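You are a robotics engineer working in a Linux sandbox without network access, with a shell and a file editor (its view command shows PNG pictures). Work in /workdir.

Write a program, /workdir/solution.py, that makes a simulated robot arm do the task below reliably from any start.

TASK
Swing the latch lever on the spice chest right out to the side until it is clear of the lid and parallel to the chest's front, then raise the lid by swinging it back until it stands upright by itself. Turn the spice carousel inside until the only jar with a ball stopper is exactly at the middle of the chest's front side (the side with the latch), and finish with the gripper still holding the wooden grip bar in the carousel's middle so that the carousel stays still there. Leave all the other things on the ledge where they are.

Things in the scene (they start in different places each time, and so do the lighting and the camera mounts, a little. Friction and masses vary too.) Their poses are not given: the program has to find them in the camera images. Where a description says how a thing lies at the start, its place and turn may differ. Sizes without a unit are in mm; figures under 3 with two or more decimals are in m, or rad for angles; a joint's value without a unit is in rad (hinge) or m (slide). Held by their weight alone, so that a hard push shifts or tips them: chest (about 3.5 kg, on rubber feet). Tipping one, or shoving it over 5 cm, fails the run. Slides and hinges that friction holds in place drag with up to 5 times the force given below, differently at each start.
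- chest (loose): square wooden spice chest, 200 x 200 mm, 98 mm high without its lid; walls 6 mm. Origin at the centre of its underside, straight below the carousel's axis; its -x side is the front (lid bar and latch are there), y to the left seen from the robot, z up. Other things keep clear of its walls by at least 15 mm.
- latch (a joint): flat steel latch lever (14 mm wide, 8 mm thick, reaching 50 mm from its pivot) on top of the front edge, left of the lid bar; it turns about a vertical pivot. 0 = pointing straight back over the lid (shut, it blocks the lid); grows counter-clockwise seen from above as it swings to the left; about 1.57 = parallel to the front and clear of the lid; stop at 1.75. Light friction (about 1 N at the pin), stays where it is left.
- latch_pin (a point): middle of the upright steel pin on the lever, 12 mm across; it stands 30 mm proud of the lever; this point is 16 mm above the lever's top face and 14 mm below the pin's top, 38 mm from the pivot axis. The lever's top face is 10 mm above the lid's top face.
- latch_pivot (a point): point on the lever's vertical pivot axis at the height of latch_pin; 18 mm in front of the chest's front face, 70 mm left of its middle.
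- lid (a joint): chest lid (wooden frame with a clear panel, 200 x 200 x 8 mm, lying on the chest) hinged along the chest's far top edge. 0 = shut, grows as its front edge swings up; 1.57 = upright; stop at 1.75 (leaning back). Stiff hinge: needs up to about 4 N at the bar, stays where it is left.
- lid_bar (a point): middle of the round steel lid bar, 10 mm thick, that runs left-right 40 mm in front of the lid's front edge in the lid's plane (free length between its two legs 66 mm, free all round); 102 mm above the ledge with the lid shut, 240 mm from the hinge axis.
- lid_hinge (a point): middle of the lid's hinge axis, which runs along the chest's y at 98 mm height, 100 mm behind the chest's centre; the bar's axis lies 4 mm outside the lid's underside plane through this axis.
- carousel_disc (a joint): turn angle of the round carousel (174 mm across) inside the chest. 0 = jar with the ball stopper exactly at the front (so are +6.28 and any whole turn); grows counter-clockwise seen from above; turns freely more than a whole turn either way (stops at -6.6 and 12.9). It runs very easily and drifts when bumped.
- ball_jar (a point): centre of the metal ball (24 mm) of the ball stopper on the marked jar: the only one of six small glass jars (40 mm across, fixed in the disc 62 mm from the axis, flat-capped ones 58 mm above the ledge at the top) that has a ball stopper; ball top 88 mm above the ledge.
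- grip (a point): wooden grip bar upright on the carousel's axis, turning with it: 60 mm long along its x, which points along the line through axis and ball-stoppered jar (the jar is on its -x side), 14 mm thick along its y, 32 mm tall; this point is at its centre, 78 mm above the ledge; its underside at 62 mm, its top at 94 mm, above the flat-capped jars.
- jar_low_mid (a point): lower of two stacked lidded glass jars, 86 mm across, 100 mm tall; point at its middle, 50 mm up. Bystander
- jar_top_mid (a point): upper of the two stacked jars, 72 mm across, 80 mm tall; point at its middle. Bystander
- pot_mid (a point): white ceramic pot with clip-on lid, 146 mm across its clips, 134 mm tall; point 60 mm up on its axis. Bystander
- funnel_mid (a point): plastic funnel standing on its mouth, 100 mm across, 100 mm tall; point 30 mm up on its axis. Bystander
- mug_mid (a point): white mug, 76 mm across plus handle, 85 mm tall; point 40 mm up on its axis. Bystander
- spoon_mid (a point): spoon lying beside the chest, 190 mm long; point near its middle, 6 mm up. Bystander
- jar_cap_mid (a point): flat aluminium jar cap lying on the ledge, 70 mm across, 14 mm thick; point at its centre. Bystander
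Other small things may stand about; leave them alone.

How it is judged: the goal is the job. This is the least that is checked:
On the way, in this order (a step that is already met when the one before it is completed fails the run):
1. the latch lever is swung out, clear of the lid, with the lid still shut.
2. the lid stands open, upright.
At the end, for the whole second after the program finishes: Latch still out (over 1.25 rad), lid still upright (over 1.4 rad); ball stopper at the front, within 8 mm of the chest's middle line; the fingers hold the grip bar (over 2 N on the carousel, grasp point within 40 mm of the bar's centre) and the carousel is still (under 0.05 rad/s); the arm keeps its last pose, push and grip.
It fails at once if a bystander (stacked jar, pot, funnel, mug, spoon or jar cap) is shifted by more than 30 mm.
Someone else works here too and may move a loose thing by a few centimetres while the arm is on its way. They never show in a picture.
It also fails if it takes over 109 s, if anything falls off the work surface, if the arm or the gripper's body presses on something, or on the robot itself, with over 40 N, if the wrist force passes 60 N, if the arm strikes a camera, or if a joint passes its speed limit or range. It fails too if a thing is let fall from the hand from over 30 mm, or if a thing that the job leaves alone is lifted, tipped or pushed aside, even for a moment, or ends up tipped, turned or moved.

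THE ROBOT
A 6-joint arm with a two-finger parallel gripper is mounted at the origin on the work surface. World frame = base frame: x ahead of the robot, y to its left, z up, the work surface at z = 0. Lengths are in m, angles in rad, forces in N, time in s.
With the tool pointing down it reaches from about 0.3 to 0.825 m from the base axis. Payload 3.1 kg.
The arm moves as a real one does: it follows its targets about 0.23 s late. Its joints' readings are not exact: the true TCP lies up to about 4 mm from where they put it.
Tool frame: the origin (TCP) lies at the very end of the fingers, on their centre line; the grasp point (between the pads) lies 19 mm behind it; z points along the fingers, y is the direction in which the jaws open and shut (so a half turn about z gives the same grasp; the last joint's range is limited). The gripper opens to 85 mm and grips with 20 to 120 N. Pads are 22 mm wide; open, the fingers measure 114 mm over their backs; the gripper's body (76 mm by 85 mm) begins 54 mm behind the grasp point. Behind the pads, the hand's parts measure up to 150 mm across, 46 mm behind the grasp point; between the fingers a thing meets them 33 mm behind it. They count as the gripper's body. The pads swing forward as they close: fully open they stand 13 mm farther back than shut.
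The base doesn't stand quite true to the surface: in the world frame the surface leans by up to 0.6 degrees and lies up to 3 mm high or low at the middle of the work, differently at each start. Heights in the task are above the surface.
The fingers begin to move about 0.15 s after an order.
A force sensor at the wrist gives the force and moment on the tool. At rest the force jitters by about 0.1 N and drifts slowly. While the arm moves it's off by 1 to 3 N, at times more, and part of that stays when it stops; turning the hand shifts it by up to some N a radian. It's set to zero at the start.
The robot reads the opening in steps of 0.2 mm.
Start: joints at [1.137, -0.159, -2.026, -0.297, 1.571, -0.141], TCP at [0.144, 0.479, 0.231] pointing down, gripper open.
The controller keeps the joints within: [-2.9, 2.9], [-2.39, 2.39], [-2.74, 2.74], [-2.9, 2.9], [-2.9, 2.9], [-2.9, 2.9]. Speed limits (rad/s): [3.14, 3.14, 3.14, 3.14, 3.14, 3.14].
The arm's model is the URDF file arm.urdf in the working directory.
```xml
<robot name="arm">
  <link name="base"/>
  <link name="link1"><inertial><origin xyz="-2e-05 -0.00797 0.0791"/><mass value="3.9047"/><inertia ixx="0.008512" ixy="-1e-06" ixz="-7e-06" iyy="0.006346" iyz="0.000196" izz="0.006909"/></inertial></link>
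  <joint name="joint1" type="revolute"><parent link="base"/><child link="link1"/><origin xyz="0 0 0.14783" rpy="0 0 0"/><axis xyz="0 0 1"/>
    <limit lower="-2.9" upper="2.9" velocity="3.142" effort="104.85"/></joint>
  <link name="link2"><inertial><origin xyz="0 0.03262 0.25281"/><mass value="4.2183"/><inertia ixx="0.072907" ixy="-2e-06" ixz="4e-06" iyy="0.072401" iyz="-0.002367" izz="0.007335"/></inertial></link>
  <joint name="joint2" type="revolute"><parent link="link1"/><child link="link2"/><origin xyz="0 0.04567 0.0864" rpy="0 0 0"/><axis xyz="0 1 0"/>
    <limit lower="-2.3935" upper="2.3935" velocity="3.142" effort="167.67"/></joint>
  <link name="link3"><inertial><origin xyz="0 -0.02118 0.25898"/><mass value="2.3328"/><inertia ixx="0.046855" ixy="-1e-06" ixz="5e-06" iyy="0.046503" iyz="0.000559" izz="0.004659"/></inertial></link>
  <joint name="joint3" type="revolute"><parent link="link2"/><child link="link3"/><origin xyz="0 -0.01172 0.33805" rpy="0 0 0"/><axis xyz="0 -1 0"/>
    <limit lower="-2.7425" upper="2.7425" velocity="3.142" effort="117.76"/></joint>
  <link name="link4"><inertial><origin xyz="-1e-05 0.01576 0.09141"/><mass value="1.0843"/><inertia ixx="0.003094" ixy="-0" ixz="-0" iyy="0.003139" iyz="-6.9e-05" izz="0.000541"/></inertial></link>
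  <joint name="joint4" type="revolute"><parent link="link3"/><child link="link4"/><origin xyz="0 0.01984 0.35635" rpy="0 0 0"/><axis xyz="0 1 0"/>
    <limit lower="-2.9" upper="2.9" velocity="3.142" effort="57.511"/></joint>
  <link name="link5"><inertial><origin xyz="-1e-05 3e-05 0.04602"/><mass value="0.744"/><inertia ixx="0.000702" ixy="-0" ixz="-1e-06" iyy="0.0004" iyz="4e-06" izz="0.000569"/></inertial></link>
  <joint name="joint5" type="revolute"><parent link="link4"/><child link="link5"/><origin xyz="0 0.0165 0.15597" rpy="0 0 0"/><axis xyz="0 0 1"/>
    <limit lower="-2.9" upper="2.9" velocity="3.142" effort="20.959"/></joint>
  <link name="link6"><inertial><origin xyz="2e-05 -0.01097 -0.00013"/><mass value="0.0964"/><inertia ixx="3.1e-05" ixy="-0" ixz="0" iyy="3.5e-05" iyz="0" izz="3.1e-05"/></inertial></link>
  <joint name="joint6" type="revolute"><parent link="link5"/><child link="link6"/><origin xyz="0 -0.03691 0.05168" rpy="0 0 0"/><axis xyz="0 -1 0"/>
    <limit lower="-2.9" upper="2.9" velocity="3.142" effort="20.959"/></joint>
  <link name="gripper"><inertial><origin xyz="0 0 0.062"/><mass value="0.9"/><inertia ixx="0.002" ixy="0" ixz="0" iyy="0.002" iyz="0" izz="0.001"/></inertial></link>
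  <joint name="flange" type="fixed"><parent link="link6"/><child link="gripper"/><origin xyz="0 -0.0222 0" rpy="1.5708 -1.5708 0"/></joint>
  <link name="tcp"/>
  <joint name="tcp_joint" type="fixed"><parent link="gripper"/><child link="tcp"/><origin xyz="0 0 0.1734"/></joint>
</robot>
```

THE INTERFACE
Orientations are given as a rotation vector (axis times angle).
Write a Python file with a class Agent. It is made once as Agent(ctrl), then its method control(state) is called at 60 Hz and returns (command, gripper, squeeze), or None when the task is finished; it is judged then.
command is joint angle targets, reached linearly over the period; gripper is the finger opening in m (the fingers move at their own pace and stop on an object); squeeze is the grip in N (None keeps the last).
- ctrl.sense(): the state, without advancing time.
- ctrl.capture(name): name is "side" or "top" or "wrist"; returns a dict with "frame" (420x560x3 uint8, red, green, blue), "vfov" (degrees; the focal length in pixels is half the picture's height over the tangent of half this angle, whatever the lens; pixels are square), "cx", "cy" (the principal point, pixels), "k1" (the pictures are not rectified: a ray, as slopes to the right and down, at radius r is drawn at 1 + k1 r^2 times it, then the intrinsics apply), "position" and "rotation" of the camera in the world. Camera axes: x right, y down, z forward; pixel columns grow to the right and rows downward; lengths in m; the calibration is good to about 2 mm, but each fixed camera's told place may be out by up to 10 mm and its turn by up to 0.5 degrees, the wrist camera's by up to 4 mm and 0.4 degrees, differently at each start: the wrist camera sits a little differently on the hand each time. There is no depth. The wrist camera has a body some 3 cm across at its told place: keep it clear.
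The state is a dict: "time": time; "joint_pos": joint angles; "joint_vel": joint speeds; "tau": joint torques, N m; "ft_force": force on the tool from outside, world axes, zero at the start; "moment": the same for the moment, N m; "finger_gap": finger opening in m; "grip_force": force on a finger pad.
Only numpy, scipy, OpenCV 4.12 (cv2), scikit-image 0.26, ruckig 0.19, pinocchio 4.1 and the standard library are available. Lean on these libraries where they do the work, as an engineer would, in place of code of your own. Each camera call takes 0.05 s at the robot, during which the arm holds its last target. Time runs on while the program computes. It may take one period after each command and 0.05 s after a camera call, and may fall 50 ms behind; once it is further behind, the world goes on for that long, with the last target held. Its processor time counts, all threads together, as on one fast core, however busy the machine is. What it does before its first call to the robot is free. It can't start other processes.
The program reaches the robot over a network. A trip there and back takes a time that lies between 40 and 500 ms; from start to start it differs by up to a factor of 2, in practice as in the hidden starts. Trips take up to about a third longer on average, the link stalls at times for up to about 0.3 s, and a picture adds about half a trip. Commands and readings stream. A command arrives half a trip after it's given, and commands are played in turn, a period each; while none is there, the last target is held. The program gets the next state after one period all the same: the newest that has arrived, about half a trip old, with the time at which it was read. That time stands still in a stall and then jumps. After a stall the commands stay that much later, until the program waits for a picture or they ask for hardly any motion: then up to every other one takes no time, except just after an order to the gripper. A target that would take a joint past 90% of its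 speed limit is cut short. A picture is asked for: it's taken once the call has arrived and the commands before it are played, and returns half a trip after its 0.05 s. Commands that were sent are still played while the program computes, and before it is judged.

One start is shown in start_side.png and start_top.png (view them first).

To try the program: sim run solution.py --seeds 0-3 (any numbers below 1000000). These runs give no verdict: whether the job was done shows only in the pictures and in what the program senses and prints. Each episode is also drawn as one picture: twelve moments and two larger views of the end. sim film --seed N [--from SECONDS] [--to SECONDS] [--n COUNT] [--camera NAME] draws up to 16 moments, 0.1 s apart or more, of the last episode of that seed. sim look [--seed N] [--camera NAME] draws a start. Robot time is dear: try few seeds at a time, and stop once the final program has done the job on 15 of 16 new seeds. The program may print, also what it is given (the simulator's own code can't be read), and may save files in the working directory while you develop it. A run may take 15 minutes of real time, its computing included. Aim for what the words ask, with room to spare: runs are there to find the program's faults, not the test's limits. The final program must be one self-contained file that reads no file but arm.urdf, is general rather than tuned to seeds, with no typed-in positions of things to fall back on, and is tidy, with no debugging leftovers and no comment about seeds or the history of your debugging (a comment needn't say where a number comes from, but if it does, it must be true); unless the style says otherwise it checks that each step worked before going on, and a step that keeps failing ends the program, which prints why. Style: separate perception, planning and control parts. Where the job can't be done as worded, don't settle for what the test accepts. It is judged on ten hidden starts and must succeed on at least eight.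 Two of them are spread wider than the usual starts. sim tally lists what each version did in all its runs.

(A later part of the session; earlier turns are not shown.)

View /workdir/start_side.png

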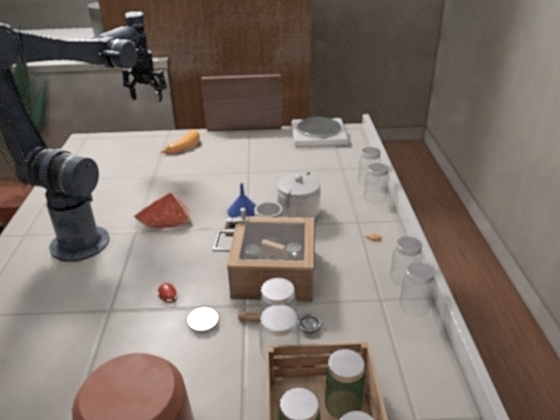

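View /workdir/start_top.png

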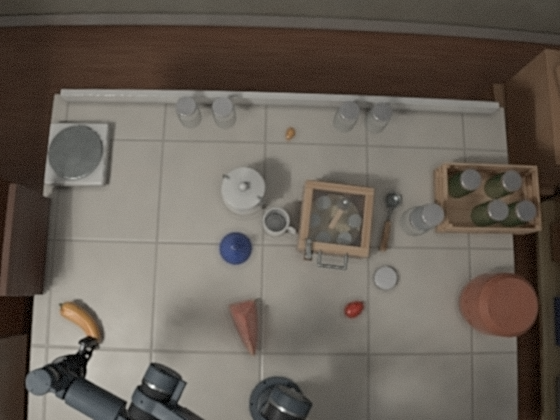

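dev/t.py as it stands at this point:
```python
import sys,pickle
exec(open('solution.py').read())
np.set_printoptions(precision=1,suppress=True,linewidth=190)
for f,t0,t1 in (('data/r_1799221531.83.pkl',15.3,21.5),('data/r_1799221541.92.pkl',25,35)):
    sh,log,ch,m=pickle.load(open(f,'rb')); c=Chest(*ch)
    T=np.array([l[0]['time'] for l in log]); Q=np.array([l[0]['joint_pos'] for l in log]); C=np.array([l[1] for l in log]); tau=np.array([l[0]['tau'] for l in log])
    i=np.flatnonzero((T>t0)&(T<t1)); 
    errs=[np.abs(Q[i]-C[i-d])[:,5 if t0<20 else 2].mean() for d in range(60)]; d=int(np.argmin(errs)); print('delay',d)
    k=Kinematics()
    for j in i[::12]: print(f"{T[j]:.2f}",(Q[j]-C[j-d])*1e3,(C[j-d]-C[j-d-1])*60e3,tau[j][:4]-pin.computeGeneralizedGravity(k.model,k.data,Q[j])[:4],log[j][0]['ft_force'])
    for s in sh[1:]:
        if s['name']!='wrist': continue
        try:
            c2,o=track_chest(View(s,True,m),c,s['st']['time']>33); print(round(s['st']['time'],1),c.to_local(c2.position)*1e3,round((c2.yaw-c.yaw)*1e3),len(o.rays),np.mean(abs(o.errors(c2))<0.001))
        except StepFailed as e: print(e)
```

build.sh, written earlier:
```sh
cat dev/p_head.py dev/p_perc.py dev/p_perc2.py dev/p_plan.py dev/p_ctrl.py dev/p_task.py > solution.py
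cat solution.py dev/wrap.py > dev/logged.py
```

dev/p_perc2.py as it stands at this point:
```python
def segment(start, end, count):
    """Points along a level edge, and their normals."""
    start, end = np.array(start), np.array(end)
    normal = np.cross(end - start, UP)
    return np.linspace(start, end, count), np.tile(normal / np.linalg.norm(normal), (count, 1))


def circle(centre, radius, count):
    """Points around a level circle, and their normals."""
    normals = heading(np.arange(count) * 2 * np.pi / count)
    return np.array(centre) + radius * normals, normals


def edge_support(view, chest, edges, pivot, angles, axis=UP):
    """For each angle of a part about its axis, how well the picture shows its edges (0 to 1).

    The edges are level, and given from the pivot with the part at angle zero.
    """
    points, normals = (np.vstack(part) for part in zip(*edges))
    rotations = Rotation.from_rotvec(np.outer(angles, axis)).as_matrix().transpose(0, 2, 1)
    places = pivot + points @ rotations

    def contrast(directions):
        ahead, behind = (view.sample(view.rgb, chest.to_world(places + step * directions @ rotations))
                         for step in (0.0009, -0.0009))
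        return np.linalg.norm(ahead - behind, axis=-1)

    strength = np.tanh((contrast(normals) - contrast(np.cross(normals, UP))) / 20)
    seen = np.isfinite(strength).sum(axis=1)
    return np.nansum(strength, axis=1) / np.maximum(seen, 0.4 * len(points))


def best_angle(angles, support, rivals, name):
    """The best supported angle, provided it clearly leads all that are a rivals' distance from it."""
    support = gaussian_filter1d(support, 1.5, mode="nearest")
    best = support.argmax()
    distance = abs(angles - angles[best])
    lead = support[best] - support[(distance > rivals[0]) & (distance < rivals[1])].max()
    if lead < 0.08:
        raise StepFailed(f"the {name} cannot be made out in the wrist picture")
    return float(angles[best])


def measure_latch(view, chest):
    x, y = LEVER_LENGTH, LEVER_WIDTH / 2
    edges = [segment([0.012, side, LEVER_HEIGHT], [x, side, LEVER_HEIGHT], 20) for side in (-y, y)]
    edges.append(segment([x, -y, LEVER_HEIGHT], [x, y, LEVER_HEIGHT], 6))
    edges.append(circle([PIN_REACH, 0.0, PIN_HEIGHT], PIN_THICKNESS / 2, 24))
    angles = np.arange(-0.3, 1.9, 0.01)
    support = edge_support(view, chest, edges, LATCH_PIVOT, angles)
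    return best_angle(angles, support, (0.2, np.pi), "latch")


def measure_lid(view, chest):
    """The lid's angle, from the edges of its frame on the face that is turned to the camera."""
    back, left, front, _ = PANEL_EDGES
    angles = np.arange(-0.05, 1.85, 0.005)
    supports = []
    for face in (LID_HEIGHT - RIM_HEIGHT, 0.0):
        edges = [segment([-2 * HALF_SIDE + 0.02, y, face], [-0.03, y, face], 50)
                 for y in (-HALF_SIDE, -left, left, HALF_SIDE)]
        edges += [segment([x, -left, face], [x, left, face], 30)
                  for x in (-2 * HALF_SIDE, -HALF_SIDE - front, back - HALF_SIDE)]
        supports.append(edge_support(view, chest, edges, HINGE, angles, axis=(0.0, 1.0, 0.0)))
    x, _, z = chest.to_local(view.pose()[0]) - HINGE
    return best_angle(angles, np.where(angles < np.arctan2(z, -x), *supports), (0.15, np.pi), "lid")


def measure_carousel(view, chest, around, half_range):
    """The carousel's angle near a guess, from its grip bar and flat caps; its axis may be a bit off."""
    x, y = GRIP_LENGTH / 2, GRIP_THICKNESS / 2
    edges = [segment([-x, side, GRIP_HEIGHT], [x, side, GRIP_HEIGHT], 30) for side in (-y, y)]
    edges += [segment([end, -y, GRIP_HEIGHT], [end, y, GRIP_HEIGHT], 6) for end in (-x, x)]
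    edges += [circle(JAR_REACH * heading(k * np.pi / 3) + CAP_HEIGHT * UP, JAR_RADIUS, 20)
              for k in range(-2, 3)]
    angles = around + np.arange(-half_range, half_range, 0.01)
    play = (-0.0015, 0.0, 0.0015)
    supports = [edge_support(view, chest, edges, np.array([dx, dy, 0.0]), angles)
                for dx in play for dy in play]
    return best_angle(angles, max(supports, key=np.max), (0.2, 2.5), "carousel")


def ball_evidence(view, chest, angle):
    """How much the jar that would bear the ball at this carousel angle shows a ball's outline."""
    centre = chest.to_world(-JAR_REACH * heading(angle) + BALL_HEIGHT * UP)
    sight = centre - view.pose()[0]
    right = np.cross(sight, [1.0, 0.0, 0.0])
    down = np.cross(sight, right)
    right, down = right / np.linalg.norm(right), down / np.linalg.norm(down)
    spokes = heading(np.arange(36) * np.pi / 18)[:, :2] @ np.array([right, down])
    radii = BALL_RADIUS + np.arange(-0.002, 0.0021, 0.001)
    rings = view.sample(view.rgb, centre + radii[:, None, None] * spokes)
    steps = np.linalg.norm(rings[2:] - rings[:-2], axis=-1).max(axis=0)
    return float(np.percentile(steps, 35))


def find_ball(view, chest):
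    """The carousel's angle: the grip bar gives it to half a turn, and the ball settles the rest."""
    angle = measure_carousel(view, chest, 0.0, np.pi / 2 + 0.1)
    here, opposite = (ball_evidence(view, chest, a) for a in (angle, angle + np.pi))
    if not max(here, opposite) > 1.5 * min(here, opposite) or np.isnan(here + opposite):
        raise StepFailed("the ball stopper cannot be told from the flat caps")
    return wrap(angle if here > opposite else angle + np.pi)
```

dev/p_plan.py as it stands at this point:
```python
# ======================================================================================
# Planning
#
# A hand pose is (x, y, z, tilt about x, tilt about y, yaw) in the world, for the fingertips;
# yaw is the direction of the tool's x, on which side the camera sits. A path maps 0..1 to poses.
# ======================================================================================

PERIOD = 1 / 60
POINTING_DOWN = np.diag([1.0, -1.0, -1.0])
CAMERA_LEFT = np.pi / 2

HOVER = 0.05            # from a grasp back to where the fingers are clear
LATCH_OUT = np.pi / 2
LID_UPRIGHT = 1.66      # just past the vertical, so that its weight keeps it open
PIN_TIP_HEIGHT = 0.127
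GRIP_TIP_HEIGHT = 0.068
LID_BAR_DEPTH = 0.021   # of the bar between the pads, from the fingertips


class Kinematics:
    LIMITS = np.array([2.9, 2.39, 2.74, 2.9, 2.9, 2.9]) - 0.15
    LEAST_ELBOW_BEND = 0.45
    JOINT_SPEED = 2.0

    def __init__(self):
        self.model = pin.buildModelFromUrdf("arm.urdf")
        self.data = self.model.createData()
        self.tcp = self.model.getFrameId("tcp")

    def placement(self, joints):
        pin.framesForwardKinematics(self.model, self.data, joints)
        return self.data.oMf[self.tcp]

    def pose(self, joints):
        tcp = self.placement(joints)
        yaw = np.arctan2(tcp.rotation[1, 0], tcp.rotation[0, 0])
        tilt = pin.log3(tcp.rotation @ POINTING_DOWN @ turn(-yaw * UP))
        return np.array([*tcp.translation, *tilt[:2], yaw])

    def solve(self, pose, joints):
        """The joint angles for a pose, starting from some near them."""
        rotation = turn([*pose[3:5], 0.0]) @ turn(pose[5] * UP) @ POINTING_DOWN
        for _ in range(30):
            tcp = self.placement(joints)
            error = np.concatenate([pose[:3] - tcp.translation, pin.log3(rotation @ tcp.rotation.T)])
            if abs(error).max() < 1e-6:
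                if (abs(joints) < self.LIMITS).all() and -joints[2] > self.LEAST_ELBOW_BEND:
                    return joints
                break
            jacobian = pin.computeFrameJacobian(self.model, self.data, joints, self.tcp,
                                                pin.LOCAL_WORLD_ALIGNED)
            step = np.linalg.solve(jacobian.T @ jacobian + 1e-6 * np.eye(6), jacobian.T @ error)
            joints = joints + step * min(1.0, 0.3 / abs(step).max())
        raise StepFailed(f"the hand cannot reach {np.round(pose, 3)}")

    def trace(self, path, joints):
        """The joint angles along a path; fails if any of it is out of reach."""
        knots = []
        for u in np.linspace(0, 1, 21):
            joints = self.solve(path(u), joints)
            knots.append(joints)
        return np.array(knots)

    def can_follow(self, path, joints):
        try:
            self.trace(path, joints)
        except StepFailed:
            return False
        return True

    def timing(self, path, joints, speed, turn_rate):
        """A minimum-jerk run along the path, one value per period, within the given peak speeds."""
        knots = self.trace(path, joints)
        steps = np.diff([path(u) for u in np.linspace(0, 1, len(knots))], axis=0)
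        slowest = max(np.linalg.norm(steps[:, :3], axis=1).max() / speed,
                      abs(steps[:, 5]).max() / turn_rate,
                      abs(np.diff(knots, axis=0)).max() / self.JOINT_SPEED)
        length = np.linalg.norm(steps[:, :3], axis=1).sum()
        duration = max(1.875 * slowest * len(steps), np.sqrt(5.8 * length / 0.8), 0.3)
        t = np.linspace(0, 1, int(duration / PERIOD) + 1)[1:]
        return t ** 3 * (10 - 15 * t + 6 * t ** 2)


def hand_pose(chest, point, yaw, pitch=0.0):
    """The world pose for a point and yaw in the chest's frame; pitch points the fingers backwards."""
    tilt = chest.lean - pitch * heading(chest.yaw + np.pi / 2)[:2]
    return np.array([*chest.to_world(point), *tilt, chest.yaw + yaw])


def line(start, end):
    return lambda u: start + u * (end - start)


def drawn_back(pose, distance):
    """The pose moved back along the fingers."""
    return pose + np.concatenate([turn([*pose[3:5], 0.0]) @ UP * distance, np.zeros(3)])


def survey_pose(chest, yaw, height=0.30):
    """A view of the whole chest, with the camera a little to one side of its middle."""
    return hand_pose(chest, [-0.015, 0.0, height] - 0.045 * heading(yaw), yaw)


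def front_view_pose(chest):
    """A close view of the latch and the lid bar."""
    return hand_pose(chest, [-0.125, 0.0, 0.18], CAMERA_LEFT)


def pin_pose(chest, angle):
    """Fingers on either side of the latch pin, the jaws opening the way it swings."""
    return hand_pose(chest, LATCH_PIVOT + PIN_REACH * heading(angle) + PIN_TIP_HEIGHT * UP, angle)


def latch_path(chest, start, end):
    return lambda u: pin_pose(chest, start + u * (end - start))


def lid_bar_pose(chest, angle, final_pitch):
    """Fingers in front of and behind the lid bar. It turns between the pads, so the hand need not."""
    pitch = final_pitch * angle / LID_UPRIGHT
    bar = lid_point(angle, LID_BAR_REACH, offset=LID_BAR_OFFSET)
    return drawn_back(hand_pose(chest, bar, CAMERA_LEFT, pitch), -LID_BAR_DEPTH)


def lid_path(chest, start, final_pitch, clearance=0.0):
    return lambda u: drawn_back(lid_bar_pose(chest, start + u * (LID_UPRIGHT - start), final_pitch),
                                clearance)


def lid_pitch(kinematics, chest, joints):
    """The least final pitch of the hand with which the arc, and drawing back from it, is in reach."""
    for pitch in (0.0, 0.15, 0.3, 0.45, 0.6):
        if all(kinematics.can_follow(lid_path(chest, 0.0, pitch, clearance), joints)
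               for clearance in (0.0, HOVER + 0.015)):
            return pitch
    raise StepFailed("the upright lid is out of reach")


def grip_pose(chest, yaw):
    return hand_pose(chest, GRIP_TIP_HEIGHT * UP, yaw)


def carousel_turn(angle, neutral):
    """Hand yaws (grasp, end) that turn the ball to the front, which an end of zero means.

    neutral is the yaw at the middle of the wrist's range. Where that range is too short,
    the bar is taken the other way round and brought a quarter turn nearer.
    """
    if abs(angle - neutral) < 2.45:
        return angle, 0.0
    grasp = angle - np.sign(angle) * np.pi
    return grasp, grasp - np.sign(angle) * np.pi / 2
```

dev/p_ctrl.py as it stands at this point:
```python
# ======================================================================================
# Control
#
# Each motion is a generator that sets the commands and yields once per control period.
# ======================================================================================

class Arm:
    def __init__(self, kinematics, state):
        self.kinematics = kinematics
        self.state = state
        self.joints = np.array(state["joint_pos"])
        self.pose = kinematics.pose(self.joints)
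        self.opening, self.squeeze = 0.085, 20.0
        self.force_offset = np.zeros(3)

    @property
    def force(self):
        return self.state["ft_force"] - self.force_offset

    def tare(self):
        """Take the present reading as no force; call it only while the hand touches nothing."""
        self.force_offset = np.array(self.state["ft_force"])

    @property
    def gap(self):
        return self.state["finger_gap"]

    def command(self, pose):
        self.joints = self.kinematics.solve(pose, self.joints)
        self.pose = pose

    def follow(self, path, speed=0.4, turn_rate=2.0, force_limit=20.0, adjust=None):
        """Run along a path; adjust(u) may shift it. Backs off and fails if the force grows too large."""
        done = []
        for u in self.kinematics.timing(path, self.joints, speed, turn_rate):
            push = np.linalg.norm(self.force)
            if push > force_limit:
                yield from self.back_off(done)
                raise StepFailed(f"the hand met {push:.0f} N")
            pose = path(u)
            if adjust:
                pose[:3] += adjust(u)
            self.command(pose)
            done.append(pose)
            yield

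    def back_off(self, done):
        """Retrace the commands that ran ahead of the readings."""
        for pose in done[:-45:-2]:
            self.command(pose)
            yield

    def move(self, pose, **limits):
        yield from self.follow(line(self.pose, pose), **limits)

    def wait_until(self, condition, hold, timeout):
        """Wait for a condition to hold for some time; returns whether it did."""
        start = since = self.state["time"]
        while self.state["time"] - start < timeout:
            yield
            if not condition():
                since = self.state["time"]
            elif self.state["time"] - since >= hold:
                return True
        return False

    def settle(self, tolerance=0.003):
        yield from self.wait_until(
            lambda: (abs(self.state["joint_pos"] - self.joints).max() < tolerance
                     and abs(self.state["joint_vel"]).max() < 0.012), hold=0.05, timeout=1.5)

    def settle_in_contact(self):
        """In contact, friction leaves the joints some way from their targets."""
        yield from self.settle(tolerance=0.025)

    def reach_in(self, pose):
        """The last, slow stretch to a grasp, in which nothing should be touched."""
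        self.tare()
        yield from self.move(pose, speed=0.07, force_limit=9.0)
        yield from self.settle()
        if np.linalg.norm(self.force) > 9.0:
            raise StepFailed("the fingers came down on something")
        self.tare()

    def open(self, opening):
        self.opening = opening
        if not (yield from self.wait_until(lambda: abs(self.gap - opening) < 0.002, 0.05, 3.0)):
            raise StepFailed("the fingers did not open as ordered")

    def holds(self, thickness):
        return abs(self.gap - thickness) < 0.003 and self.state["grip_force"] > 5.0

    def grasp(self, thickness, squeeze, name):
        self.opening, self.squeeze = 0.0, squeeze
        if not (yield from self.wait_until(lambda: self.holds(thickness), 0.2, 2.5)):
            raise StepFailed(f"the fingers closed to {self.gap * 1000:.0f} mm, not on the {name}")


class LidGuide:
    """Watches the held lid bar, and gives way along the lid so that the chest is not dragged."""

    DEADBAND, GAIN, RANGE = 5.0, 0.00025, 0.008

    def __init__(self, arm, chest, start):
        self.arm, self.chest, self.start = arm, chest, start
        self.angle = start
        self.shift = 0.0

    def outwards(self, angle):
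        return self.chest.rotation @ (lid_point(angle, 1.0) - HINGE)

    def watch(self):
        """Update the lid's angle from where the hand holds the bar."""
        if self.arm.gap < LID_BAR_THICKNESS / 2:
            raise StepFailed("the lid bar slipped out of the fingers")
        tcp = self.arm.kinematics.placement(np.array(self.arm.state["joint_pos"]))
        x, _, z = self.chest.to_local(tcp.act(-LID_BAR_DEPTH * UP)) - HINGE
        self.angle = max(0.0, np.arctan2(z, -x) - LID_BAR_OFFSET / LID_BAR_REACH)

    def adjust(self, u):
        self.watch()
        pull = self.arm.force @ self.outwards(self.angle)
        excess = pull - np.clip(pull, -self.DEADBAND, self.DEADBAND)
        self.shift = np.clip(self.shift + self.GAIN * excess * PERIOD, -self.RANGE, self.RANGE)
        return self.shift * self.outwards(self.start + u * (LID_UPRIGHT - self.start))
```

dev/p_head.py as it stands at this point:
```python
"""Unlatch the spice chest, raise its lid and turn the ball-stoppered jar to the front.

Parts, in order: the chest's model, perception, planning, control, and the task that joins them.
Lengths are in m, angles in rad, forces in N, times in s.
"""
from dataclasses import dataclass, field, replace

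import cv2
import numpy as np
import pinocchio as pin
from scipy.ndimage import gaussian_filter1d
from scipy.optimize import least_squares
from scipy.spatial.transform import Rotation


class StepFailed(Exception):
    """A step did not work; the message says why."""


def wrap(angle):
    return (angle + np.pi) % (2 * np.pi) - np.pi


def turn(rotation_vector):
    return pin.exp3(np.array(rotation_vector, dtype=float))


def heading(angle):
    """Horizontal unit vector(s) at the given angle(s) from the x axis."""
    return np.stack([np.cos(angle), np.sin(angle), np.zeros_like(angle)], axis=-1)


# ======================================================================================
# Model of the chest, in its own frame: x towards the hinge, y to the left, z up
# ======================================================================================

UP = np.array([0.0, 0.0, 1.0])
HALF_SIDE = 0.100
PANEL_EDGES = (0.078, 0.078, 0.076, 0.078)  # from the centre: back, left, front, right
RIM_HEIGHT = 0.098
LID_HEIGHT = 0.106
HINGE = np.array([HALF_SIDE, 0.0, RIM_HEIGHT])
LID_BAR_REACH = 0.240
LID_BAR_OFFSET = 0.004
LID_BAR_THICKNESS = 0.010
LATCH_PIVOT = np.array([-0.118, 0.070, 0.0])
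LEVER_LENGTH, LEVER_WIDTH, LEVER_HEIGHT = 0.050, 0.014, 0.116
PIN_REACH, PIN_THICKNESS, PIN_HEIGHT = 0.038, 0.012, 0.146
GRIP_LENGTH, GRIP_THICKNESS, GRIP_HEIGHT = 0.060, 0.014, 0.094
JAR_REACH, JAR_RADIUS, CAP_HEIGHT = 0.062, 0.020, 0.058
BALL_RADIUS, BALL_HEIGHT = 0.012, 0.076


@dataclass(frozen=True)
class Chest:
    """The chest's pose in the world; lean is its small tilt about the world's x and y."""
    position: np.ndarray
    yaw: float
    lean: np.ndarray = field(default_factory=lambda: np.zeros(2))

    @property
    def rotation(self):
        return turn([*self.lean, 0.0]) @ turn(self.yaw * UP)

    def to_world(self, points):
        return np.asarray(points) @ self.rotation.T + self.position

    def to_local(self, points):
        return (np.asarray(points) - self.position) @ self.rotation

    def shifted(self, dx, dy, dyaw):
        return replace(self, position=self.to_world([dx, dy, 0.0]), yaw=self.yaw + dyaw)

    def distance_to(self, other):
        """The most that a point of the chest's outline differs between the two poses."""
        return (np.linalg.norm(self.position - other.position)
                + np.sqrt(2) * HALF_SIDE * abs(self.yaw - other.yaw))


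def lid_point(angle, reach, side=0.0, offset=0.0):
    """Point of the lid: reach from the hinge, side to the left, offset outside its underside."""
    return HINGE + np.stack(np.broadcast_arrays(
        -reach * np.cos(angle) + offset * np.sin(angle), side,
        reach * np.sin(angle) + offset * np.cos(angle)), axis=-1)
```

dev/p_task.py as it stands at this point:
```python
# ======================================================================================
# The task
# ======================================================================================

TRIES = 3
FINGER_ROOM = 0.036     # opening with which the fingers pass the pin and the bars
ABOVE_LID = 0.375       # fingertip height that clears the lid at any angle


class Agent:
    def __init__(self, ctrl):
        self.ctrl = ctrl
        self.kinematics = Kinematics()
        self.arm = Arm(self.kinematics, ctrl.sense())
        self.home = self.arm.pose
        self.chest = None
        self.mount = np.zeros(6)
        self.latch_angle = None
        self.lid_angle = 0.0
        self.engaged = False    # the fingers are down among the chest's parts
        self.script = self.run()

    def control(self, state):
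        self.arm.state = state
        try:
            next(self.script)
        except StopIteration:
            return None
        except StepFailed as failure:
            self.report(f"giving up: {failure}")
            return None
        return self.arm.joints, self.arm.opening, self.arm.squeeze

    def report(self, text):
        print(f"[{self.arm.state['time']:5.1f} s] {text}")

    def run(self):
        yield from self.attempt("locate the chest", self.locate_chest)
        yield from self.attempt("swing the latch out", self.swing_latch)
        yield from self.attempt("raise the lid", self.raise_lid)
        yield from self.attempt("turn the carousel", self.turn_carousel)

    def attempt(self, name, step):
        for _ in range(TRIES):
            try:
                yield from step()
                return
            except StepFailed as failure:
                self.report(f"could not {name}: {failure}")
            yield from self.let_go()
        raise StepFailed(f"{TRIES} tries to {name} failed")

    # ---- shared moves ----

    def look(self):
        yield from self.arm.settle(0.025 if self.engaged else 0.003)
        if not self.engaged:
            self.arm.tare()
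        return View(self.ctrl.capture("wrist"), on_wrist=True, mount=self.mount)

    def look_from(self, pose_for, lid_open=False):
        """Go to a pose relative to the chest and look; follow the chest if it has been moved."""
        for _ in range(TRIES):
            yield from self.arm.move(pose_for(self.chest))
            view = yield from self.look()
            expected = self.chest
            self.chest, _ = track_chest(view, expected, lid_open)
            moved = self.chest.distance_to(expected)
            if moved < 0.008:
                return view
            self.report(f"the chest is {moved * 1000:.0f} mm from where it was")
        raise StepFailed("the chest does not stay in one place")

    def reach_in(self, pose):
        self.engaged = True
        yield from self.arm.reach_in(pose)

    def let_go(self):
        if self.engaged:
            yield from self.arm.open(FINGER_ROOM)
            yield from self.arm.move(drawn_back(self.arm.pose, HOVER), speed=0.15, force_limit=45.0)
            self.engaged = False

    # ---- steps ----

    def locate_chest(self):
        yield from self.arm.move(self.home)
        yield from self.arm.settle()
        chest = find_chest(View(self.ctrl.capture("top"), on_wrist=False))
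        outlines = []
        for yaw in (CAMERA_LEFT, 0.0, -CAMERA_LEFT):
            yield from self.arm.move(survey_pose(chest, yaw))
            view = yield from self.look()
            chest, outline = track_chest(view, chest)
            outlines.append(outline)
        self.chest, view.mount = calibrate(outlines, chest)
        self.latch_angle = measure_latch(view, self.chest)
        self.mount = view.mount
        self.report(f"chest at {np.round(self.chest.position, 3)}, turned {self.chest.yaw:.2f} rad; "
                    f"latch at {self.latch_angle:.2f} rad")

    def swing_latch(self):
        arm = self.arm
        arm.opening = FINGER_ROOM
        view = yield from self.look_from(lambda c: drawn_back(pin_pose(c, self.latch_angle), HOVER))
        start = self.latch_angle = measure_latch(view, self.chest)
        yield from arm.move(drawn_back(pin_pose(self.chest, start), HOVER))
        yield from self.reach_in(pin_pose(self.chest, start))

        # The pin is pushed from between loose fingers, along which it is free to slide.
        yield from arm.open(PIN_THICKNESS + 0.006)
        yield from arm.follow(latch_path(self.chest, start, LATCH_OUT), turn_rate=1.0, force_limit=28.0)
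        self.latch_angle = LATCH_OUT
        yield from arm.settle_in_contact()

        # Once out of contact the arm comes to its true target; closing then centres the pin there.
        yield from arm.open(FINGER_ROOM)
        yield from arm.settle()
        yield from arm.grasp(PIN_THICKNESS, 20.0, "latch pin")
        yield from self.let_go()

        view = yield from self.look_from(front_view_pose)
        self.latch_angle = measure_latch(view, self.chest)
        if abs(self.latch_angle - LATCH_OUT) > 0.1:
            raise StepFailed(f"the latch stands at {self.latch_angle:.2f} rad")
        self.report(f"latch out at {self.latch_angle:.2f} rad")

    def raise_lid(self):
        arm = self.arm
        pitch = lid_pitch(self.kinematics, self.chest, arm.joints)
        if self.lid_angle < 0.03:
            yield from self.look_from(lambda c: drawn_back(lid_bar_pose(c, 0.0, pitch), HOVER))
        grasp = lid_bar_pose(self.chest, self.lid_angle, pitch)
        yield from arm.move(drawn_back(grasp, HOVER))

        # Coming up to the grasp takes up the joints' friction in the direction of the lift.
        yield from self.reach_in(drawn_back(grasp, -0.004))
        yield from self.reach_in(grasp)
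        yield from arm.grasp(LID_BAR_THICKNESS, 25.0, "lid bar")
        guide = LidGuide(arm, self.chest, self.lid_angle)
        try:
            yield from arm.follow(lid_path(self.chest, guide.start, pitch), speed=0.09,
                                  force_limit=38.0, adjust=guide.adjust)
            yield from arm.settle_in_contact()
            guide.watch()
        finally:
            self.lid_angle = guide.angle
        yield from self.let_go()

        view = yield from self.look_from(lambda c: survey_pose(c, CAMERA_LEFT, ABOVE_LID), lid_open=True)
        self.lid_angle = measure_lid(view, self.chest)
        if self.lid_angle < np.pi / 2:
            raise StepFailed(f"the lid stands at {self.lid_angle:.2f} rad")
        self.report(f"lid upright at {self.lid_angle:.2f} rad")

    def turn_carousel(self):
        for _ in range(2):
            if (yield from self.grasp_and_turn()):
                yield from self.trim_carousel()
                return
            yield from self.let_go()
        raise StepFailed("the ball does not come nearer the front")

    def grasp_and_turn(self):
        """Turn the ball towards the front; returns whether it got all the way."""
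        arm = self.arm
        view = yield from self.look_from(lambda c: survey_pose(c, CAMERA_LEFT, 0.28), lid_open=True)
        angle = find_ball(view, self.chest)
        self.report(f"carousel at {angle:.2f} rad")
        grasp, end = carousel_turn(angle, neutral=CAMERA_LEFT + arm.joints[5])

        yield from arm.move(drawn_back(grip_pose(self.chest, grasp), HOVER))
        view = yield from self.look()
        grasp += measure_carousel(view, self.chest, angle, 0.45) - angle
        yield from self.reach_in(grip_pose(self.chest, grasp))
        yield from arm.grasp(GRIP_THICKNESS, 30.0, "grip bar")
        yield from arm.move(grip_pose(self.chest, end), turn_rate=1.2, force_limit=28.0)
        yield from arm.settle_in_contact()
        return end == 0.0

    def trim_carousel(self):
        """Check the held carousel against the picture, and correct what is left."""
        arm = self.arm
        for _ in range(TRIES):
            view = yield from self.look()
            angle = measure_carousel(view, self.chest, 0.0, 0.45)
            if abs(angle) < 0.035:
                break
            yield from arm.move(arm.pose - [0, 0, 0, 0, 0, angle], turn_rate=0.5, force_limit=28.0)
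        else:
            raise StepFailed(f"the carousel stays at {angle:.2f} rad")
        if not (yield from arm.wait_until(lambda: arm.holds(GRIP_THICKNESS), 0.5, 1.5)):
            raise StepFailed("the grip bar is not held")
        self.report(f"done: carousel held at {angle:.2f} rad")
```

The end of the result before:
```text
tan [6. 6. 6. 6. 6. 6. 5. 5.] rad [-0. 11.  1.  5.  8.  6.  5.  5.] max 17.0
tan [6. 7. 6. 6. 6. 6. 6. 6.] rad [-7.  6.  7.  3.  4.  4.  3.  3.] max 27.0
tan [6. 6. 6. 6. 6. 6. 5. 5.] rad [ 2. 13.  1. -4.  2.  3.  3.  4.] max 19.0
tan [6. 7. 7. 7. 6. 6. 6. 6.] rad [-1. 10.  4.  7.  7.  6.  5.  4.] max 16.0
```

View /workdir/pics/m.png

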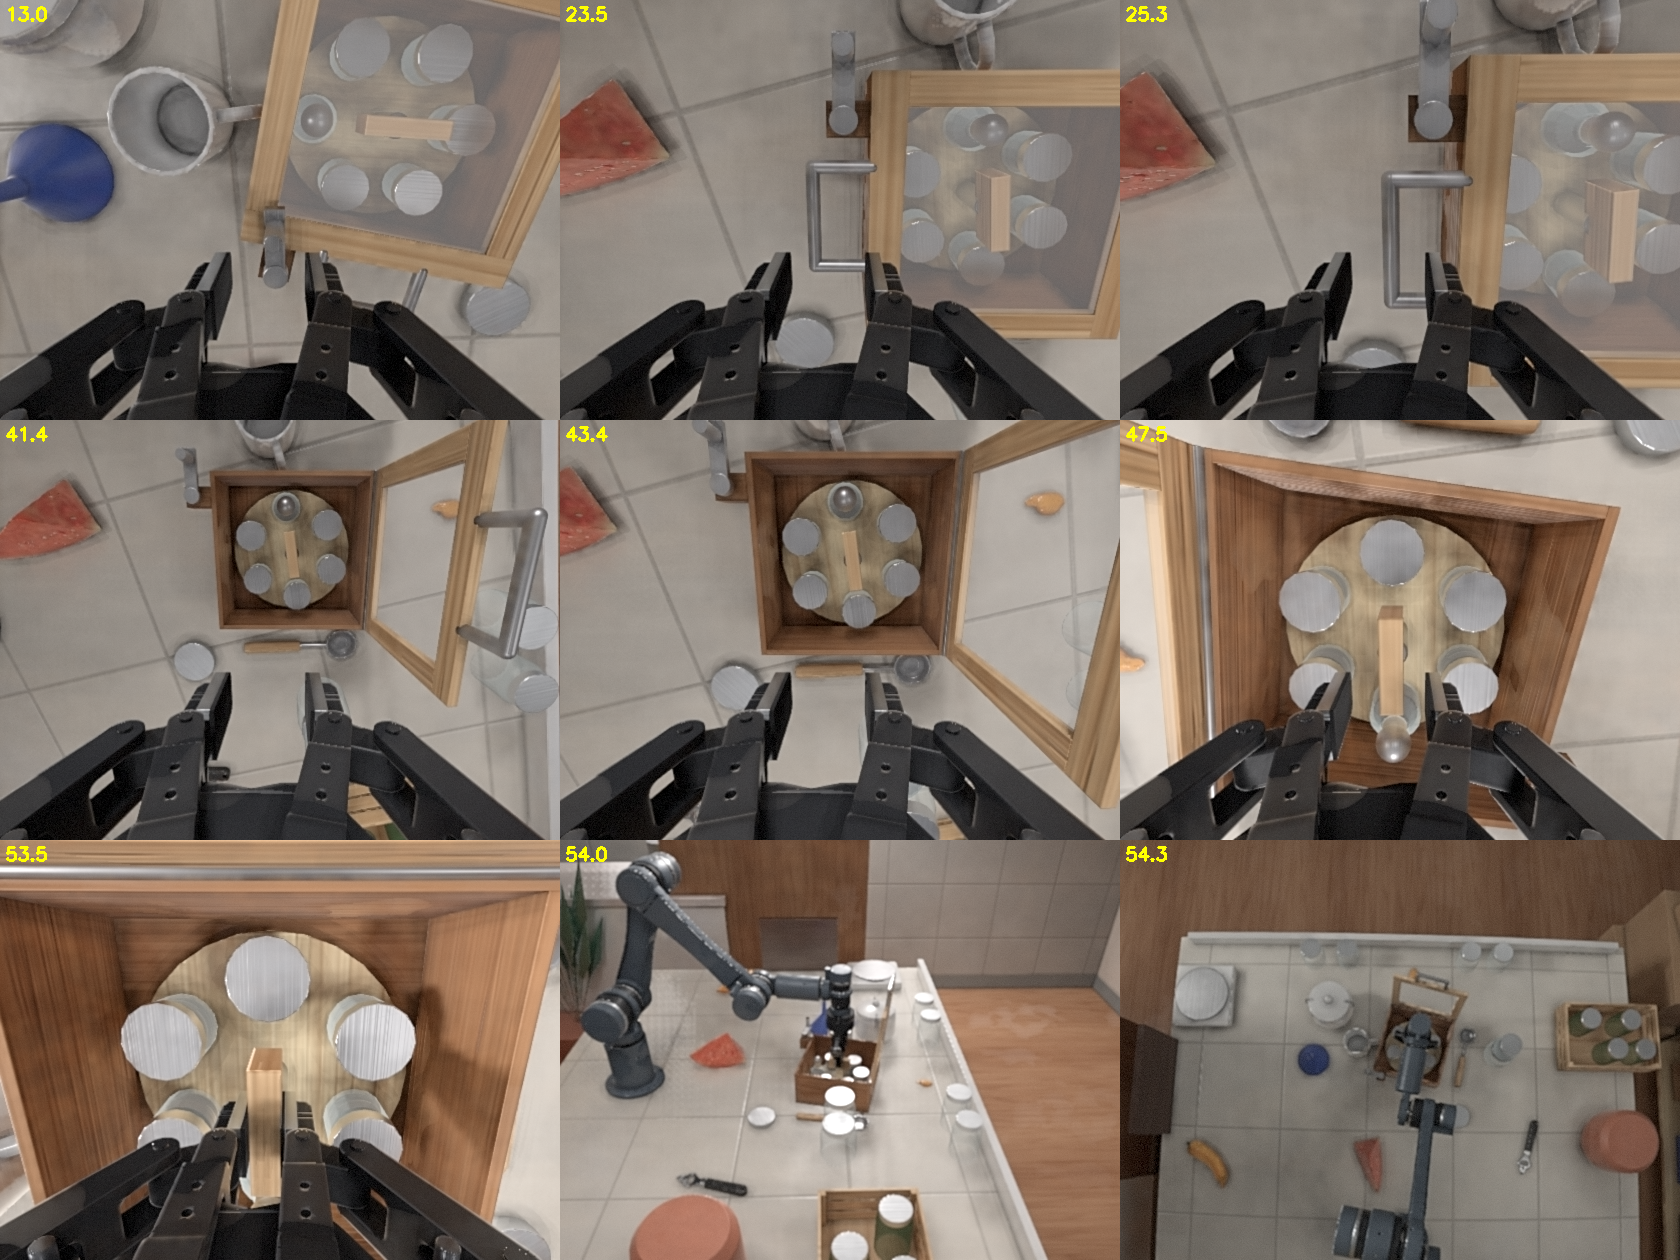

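```bash
cd /workdir; cat > dev/t.py <<'E'
import sys,pickle,glob
exec(open('solution.py').read())
np.set_printoptions(precision=2,suppress=True,linewidth=190)
rng=np.random.default_rng(0); rec=[]
def best_angle(angles,support,rivals,name):
    s=gaussian_filter1d(support,1.5,mode='nearest'); b=s.argmax(); d=abs(angles-angles[b])
    rec.append((s[b],s[b]-s[(d>rivals[0])&(d<rivals[1])].max())); return angles[b]
for f in glob.glob('data/r_17992217*')+glob.glob('data/r_17992218*'):
    sh,log,ch,m=pickle.load(open(f,'rb')); c=Chest(*ch); w=[s for s in sh if s['name']=='wrist']
    a=find_ball(View(w[7],True,m),c); rec.clear(); bad=[]; cal=[]
    for i in range(20):
        d=rng.uniform(0.012,0.05)*heading(rng.uniform(0,7)); g=c.shifted(d[0],d[1],rng.uniform(-.15,.15))
        measure_carousel(View(w[8],True,m),g,a,0.45)
        for j in (3,4,5,6,7):
            try: bad.append(track_chest(View(w[j],True,m),g,j>5)[0].distance_to(c))
            except StepFailed: bad.append(np.nan)
        if i<6:
            k=1+i%2; S=[dict(s,position=s['position']+(d if n<k else 0)) for n,s in enumerate(w[:3])]
            try: c2,_=calibrate([track_chest(View(s,True),c)[1] for s in S],c); cal.append((np.linalg.norm(d),c2.distance_to(c)))
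            except StepFailed: pass
    print('spurious carousel',np.max(rec,0),'track worst mm',np.reshape(bad,(-1,5)).max(0)*1e3,'undetected moves',cal)
k=Kinematics(); q0=np.array([1.137,-0.159,-2.026,-0.297,1.571,-0.141])
for x in (0.46,0.5,0.6,0.66,0.7,0.74):
  row=[]
  for y in (-0.25,0,0.25):
    for yaw in (-0.55,0,0.55):
        c=Chest(np.array([x,y,0.]),yaw); q=q0; p=k.pose(q)
        try:
            def go(n):
                global p,q
                q=k.trace(line(p,n),q)[-1]; p=n
            for a in (CAMERA_LEFT,0.,-CAMERA_LEFT): go(survey_pose(c,a))
            go(pin_pose(c,0.1)); go(pin_pose(c,1.57)); go(front_view_pose(c)); pt=lid_pitch(k,c,q); go(lid_bar_pose(c,0,pt)); go(drawn_back(lid_bar_pose(c,1.66,pt),HOVER))
            go(survey_pose(c,CAMERA_LEFT,ABOVE_LID)); go(survey_pose(c,CAMERA_LEFT,0.28)); p1,q1=p,q
            for a in np.arange(-3.1,3.14,0.2):
                p,q=p1,q1; g,e=carousel_turn(a,CAMERA_LEFT+q[5]); go(grip_pose(c,g)); go(grip_pose(c,e))
            row.append(pt)
        except StepFailed as e: row.append('X')
  print(x,row)
E
python3 dev/t.py
```

```text
spurious carousel [0.29 0.15] track worst mm [2.08 0.74 0.87 0.52 0.04] undetected moves []
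spurious carousel [0.3  0.23] track worst mm [0.5  0.62 0.97 0.92 0.02] undetected moves []
spurious carousel [0.33 0.16] track worst mm [0.51 0.97 1.25 0.73 0.02] undetected moves []
spurious carousel [0.25 0.14] track worst mm [1.26 1.11 0.76 0.34 0.04] undetected moves []
0.46 ['X', 0.0, 'X', 'X', 'X', 'X', 0.0, 0.0, 'X']
0.5 [0.0, 0.0, 'X', 0.0, 'X', 'X', 0.0, 0.0, 0.0]
0.6 [0.15, 0.0, 'X', 0.0, 0.0, 0.0, 0.0, 0.0, 0.15]
0.66 [0.15, 0.15, 'X', 0.0, 0.15, 0.0, 0.15, 0.15, 0.15]
0.7 [0.3, 0.3, 0.3, 0.15, 0.15, 0.15, 0.3, 0.3, 0.3]
0.74 [0.45, 'X', 'X', 0.3, 0.3, 0.3, 0.45, 0.45, 'X']
```

```bash
cd /workdir; python3 - <<'E'
s=open('dev/t.py').read()
s=s[:s.index('rng=')]+s[s.index('k=Kinematics()'):]
s=s.replace("row.append('X')","row.append('X'); print('   ',x,y,yaw,e,q)")
open('dev/t2.py','w').write(s)
E
python3 dev/t2.py; python3 - <<'E'
exec(open('solution.py').read())
k=Kinematics(); k.LIMITS=k.LIMITS+0.15
q=np.array([0,0.2,-2.2,-0.8,1.57,0])
for x in (0.45,0.4,0.36,0.34,0.32,0.30):
    q=k.solve(np.array([x,0,0.077,0,0,1.57]),q); print(x,q.round(2))
E
```

```text
    0.46 -0.25 -0.55 the upright lid is out of reach [-0.66 -0.46 -2.39 -0.36  1.57 -1.68]
    0.46 -0.25 0.55 the hand cannot reach [ 0.47 -0.3   0.3   0.    0.    2.12] [ 1.14 -0.16 -2.03 -0.3   1.57 -0.14]
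    0.46 0 -0.55 the upright lid is out of reach [-0.01 -0.63 -2.47 -0.27  1.57 -1.03]
    0.46 0 0 the upright lid is out of reach [-0.21 -0.75 -2.51 -0.2   1.57 -1.78]
    0.46 0 0.55 the hand cannot reach [0.35 0.02 0.13 0.   0.   0.65] [-0.09 -0.44 -2.03 -0.02  1.57  0.93]
    0.46 0.25 0.55 the upright lid is out of reach [ 0.3  -0.46 -2.39 -0.36  1.57 -1.82]
0.46 ['X', 0.0, 'X', 'X', 'X', 'X', 0.0, 0.0, 'X']
    0.5 -0.25 0.55 the hand cannot reach [ 0.51 -0.3   0.3   0.    0.    2.12] [ 1.14 -0.16 -2.03 -0.3   1.57 -0.14]
    0.5 0 0 the upright lid is out of reach [-0.19 -0.56 -2.44 -0.31  1.57 -1.76]
    0.5 0 0.55 the hand cannot reach [0.35 0.03 0.13 0.   0.   1.75] [-0.13 -0.37 -2.5  -0.56  1.57 -0.78]
0.5 [0.0, 0.0, 'X', 0.0, 'X', 'X', 0.0, 0.0, 0.0]
    0.6 -0.25 0.55 the hand cannot reach [ 0.46 -0.25  0.14  0.    0.    2.12] [-0.6  -0.01 -2.22 -0.64  1.57 -2.72]
0.6 [0.15, 0.0, 'X', 0.0, 0.0, 0.0, 0.0, 0.0, 0.15]
    0.66 -0.25 0.55 the upright lid is out of reach [-0.63  0.3  -1.69 -0.42  1.57 -2.75]
0.66 [0.15, 0.15, 'X', 0.0, 0.15, 0.0, 0.15, 0.15, 0.15]
0.7 [0.3, 0.3, 0.3, 0.15, 0.15, 0.15, 0.3, 0.3, 0.3]
    0.74 -0.25 0 the hand cannot reach [ 0.74 -0.29  0.37 -0.   -0.04  1.57] [-0.41  0.8  -0.71 -0.36  1.75 -1.94]
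    0.74 -0.25 0.55 the hand cannot reach [ 0.79 -0.25  0.37  0.11 -0.17  2.12] [-0.4   0.75 -0.72 -0.17  1.93 -2.47]
    0.74 0.25 0.55 the hand cannot reach [0.75 0.2  0.38 0.   0.   2.12] [ 0.24  0.81 -0.71 -0.38  1.7  -1.85]
0.74 [0.45, 'X', 'X', 0.3, 0.3, 0.3, 0.45, 0.45, 'X']
0.45 [-0.16 -0.01 -2.41 -0.83  1.57 -1.73]
0.4 [-0.18 -0.18 -2.56 -0.81  1.57 -1.75]
0.36 [-0.2  -0.35 -2.67 -0.75  1.57 -1.77]
0.34 [-0.21 -0.45 -2.72 -0.7   1.57 -1.78]
Traceback (most recent call last):
  File "<stdin>", line 5, in <module>
  File "<string>", line 418, in solve
StepFailed: the hand cannot reach [0.32  0.    0.077 0.    0.    1.57 ]
```

```bash
cd /workdir; python3 - <<'E'
def sub(f,a,b):
    s=open(f).read(); assert a in s,(f,a); open(f,'w').write(s.replace(a,b))
P='dev/p_perc2.py'
sub(P,'''def best_angle(angles, support, rivals, name):
    """The best supported angle, provided it clearly leads all that are a rivals' distance from it."""''',
'''def best_angle(angles, support, least, name):
    """The best supported angle, provided it has the least support asked for and a clear lead."""''')
sub(P,'''    lead = support[best] - support[(distance > rivals[0]) & (distance < rivals[1])].max()
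    if lead < 0.08:''','''    rivals = (distance > 0.2) & (distance < 2.5)  # half a turn away, the carousel looks much the same
    if support[best] < least or support[best] < support[rivals].max() + 0.08:''')
sub(P,'(0.2, np.pi), "latch"','0.2, "latch"'); sub(P,'(0.15, np.pi), "lid"','0.3, "lid"'); sub(P,'(0.2, 2.5), "carousel"','0.4, "carousel"')
sub('dev/wrap.py','(d>rivals[0])&(d<rivals[1])','(d>0.2)&(d<2.5)')
sub('dev/p_plan.py','2.9, 2.9, 2.9]) - 0.15','2.9, 2.9, 2.9]) - 0.05')
sub('dev/p_ctrl.py','done[:-45:-2]','done[:-45:-1]')
sub('dev/p_head.py','from dataclasses import dataclass, field, replace\n','from dataclasses import dataclass, field, replace\nfrom itertools import cycle\n')
P='dev/p_task.py'
sub(P,'''        view = yield from self.look_from(lambda c: drawn_back(pin_pose(c, self.latch_angle), HOVER))
''','''        if self.latch_angle < 0.6:
            view = yield from self.look_from(lambda c: drawn_back(pin_pose(c, self.latch_angle), HOVER))
        else:  # above the pin, the camera would look past the chest
            view = yield from self.look_from(front_view_pose)
''')
sub(P,'''        yield from arm.follow(latch_path(self.chest, start, LATCH_OUT), turn_rate=1.0, force_limit=28.0)
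        self.latch_angle = LATCH_OUT
''','''        self.latch_angle = LATCH_OUT
        yield from arm.follow(latch_path(self.chest, start, LATCH_OUT), turn_rate=1.0, force_limit=28.0)
''')
sub(P,'''        view = yield from self.look_from(lambda c: survey_pose(c, CAMERA_LEFT, 0.28), lid_open=True)
''','''        yaw = next(self.carousel_views)
        view = yield from self.look_from(lambda c: survey_pose(c, yaw, 0.28), lid_open=True)
''')
sub(P,"neutral=CAMERA_LEFT + arm","neutral=yaw + arm")
sub(P,"        self.script =","        self.carousel_views = cycle((CAMERA_LEFT, -CAMERA_LEFT))\n        self.script =")
E
sh dev/build.sh; cat dev/logged.py > dev/faults.py; cat >> dev/faults.py <<'E'
# injected faults: chest seems to jump 3 cm after the survey; first latch swing stops short; lid bar is lost mid-way
_cap=_C.capture
def cap(s,n):
    d=_cap(s,n)
    if len(s.shots)<=4: d=dict(d,position=d['position']+np.array([0.02,-0.025,0]))
    return d
_C.capture=cap
_pp=pin_pose; _lp=latch_path; _n=[0,0]
def latch_path(c,a,b):
    _n[0]+=1; return _lp(c,a,1.0 if _n[0]==1 else b)
_w=LidGuide.watch
def watch(s):
    _w(s)
    if s.angle>0.7 and not _n[1]: _n[1]=1; raise StepFailed('injected')
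LidGuide.watch=watch
E
sim run dev/faults.py --seeds 4-5
```

```text
seed 4: ran (52.72 s, 0.16 s of it while the program computed)
  peaks (forces smoothed over 0.04 s; joint_speed as a share of its limit): {'wrist_N': 39.9, 'joint_speed': 0.6}
  printed:
            track [ 7.9 -0.3] 0 n 394 in 0.99
            track [1.  0.9] -0 n 423 in 0.98
            track [ 0.6 -1.1] 1 n 421 in 0.99
            latch 0.28 top 0.47 lead 0.38
    [  9.6 s] chest at [0.622 0.017 0.002], turned -0.25 rad; latch at 0.28 rad
            track [-24.4  19.7] -1 n 217 in 0.97
    [ 12.5 s] the chest is 31 mm from where it was
            track [-0.   0.2] 2 n 172 in 1.00
            latch 0.28 top 0.42 lead 0.28
            track [-1.1  0.6] 4 n 129 in 1.00
            latch 0.96 top 0.51 lead 0.45
    [ 23.2 s] could not swing the latch out: the latch stands at 0.96 rad
            track [0. 0.] 0 n 127 in 1.00
            latch 0.95 top 0.48 lead 0.43
            track [-0.1 -0.1] 1 n 127 in 1.00
            latch 1.58 top 0.49 lead 0.37
    [ 33.6 s] latch out at 1.58 rad
            track [0.3 0.3] -0 n 80 in 1.00
    [ 44.3 s] could not raise the lid: injected
    [ 47.3 s] could not raise the lid: the hand met 10 N
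    [ 50.0 s] could not raise the lid: the hand met 11 N
    [ 50.7 s] giving up: 3 tries to raise the lid failed
    data/r_1799221986.93.pkl
seed 5: stopped at 51.80 s: the force at the wrist passed 60 N (51.8 s, 0.05 s of it while the program computed)
  peaks (forces smoothed over 0.04 s; joint_speed as a share of its limit): {'wrist_N': 60.15, 'joint_speed': 0.6}
  printed:
            track [8.4 0.1] 43 n 390 in 0.95
            track [ 2. -4.] -0 n 423 in 0.99
            track [-4.  -1.9] 0 n 422 in 0.99
            latch 0.18 top 0.60 lead 0.47
    [ 10.5 s] chest at [ 0.616 -0.092 -0.   ], turned -0.21 rad; latch at 0.18 rad
            track [-24.3  20.7] -1 n 220 in 0.95
    [ 13.4 s] the chest is 32 mm from where it was
            track [ 0.1 -0.2] 2 n 192 in 0.92
            latch 0.18 top 0.48 lead 0.34
            track [ 0.2 -0.2] -2 n 124 in 0.99
            latch 1.02 top 0.52 lead 0.37
    [ 24.8 s] could not swing the latch out: the latch stands at 1.02 rad
            track [-0.  0.] 0 n 124 in 0.99
            latch 1.01 top 0.50 lead 0.36
            track [-0. -0.] -0 n 124 in 1.00
            latch 1.56 top 0.71 lead 0.55
    [ 35.4 s] latch out at 1.56 rad
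            track [0.2 0. ] -1 n 80 in 1.00
    [ 46.2 s] could not raise the lid: injected
    [ 49.4 s] could not raise the lid: the hand met 9 N
seed 4 drawn, picture: /workdir/pics/film_20_4.png
seed 5 drawn, picture: /workdir/pics/film_20_5.png
2 run
```

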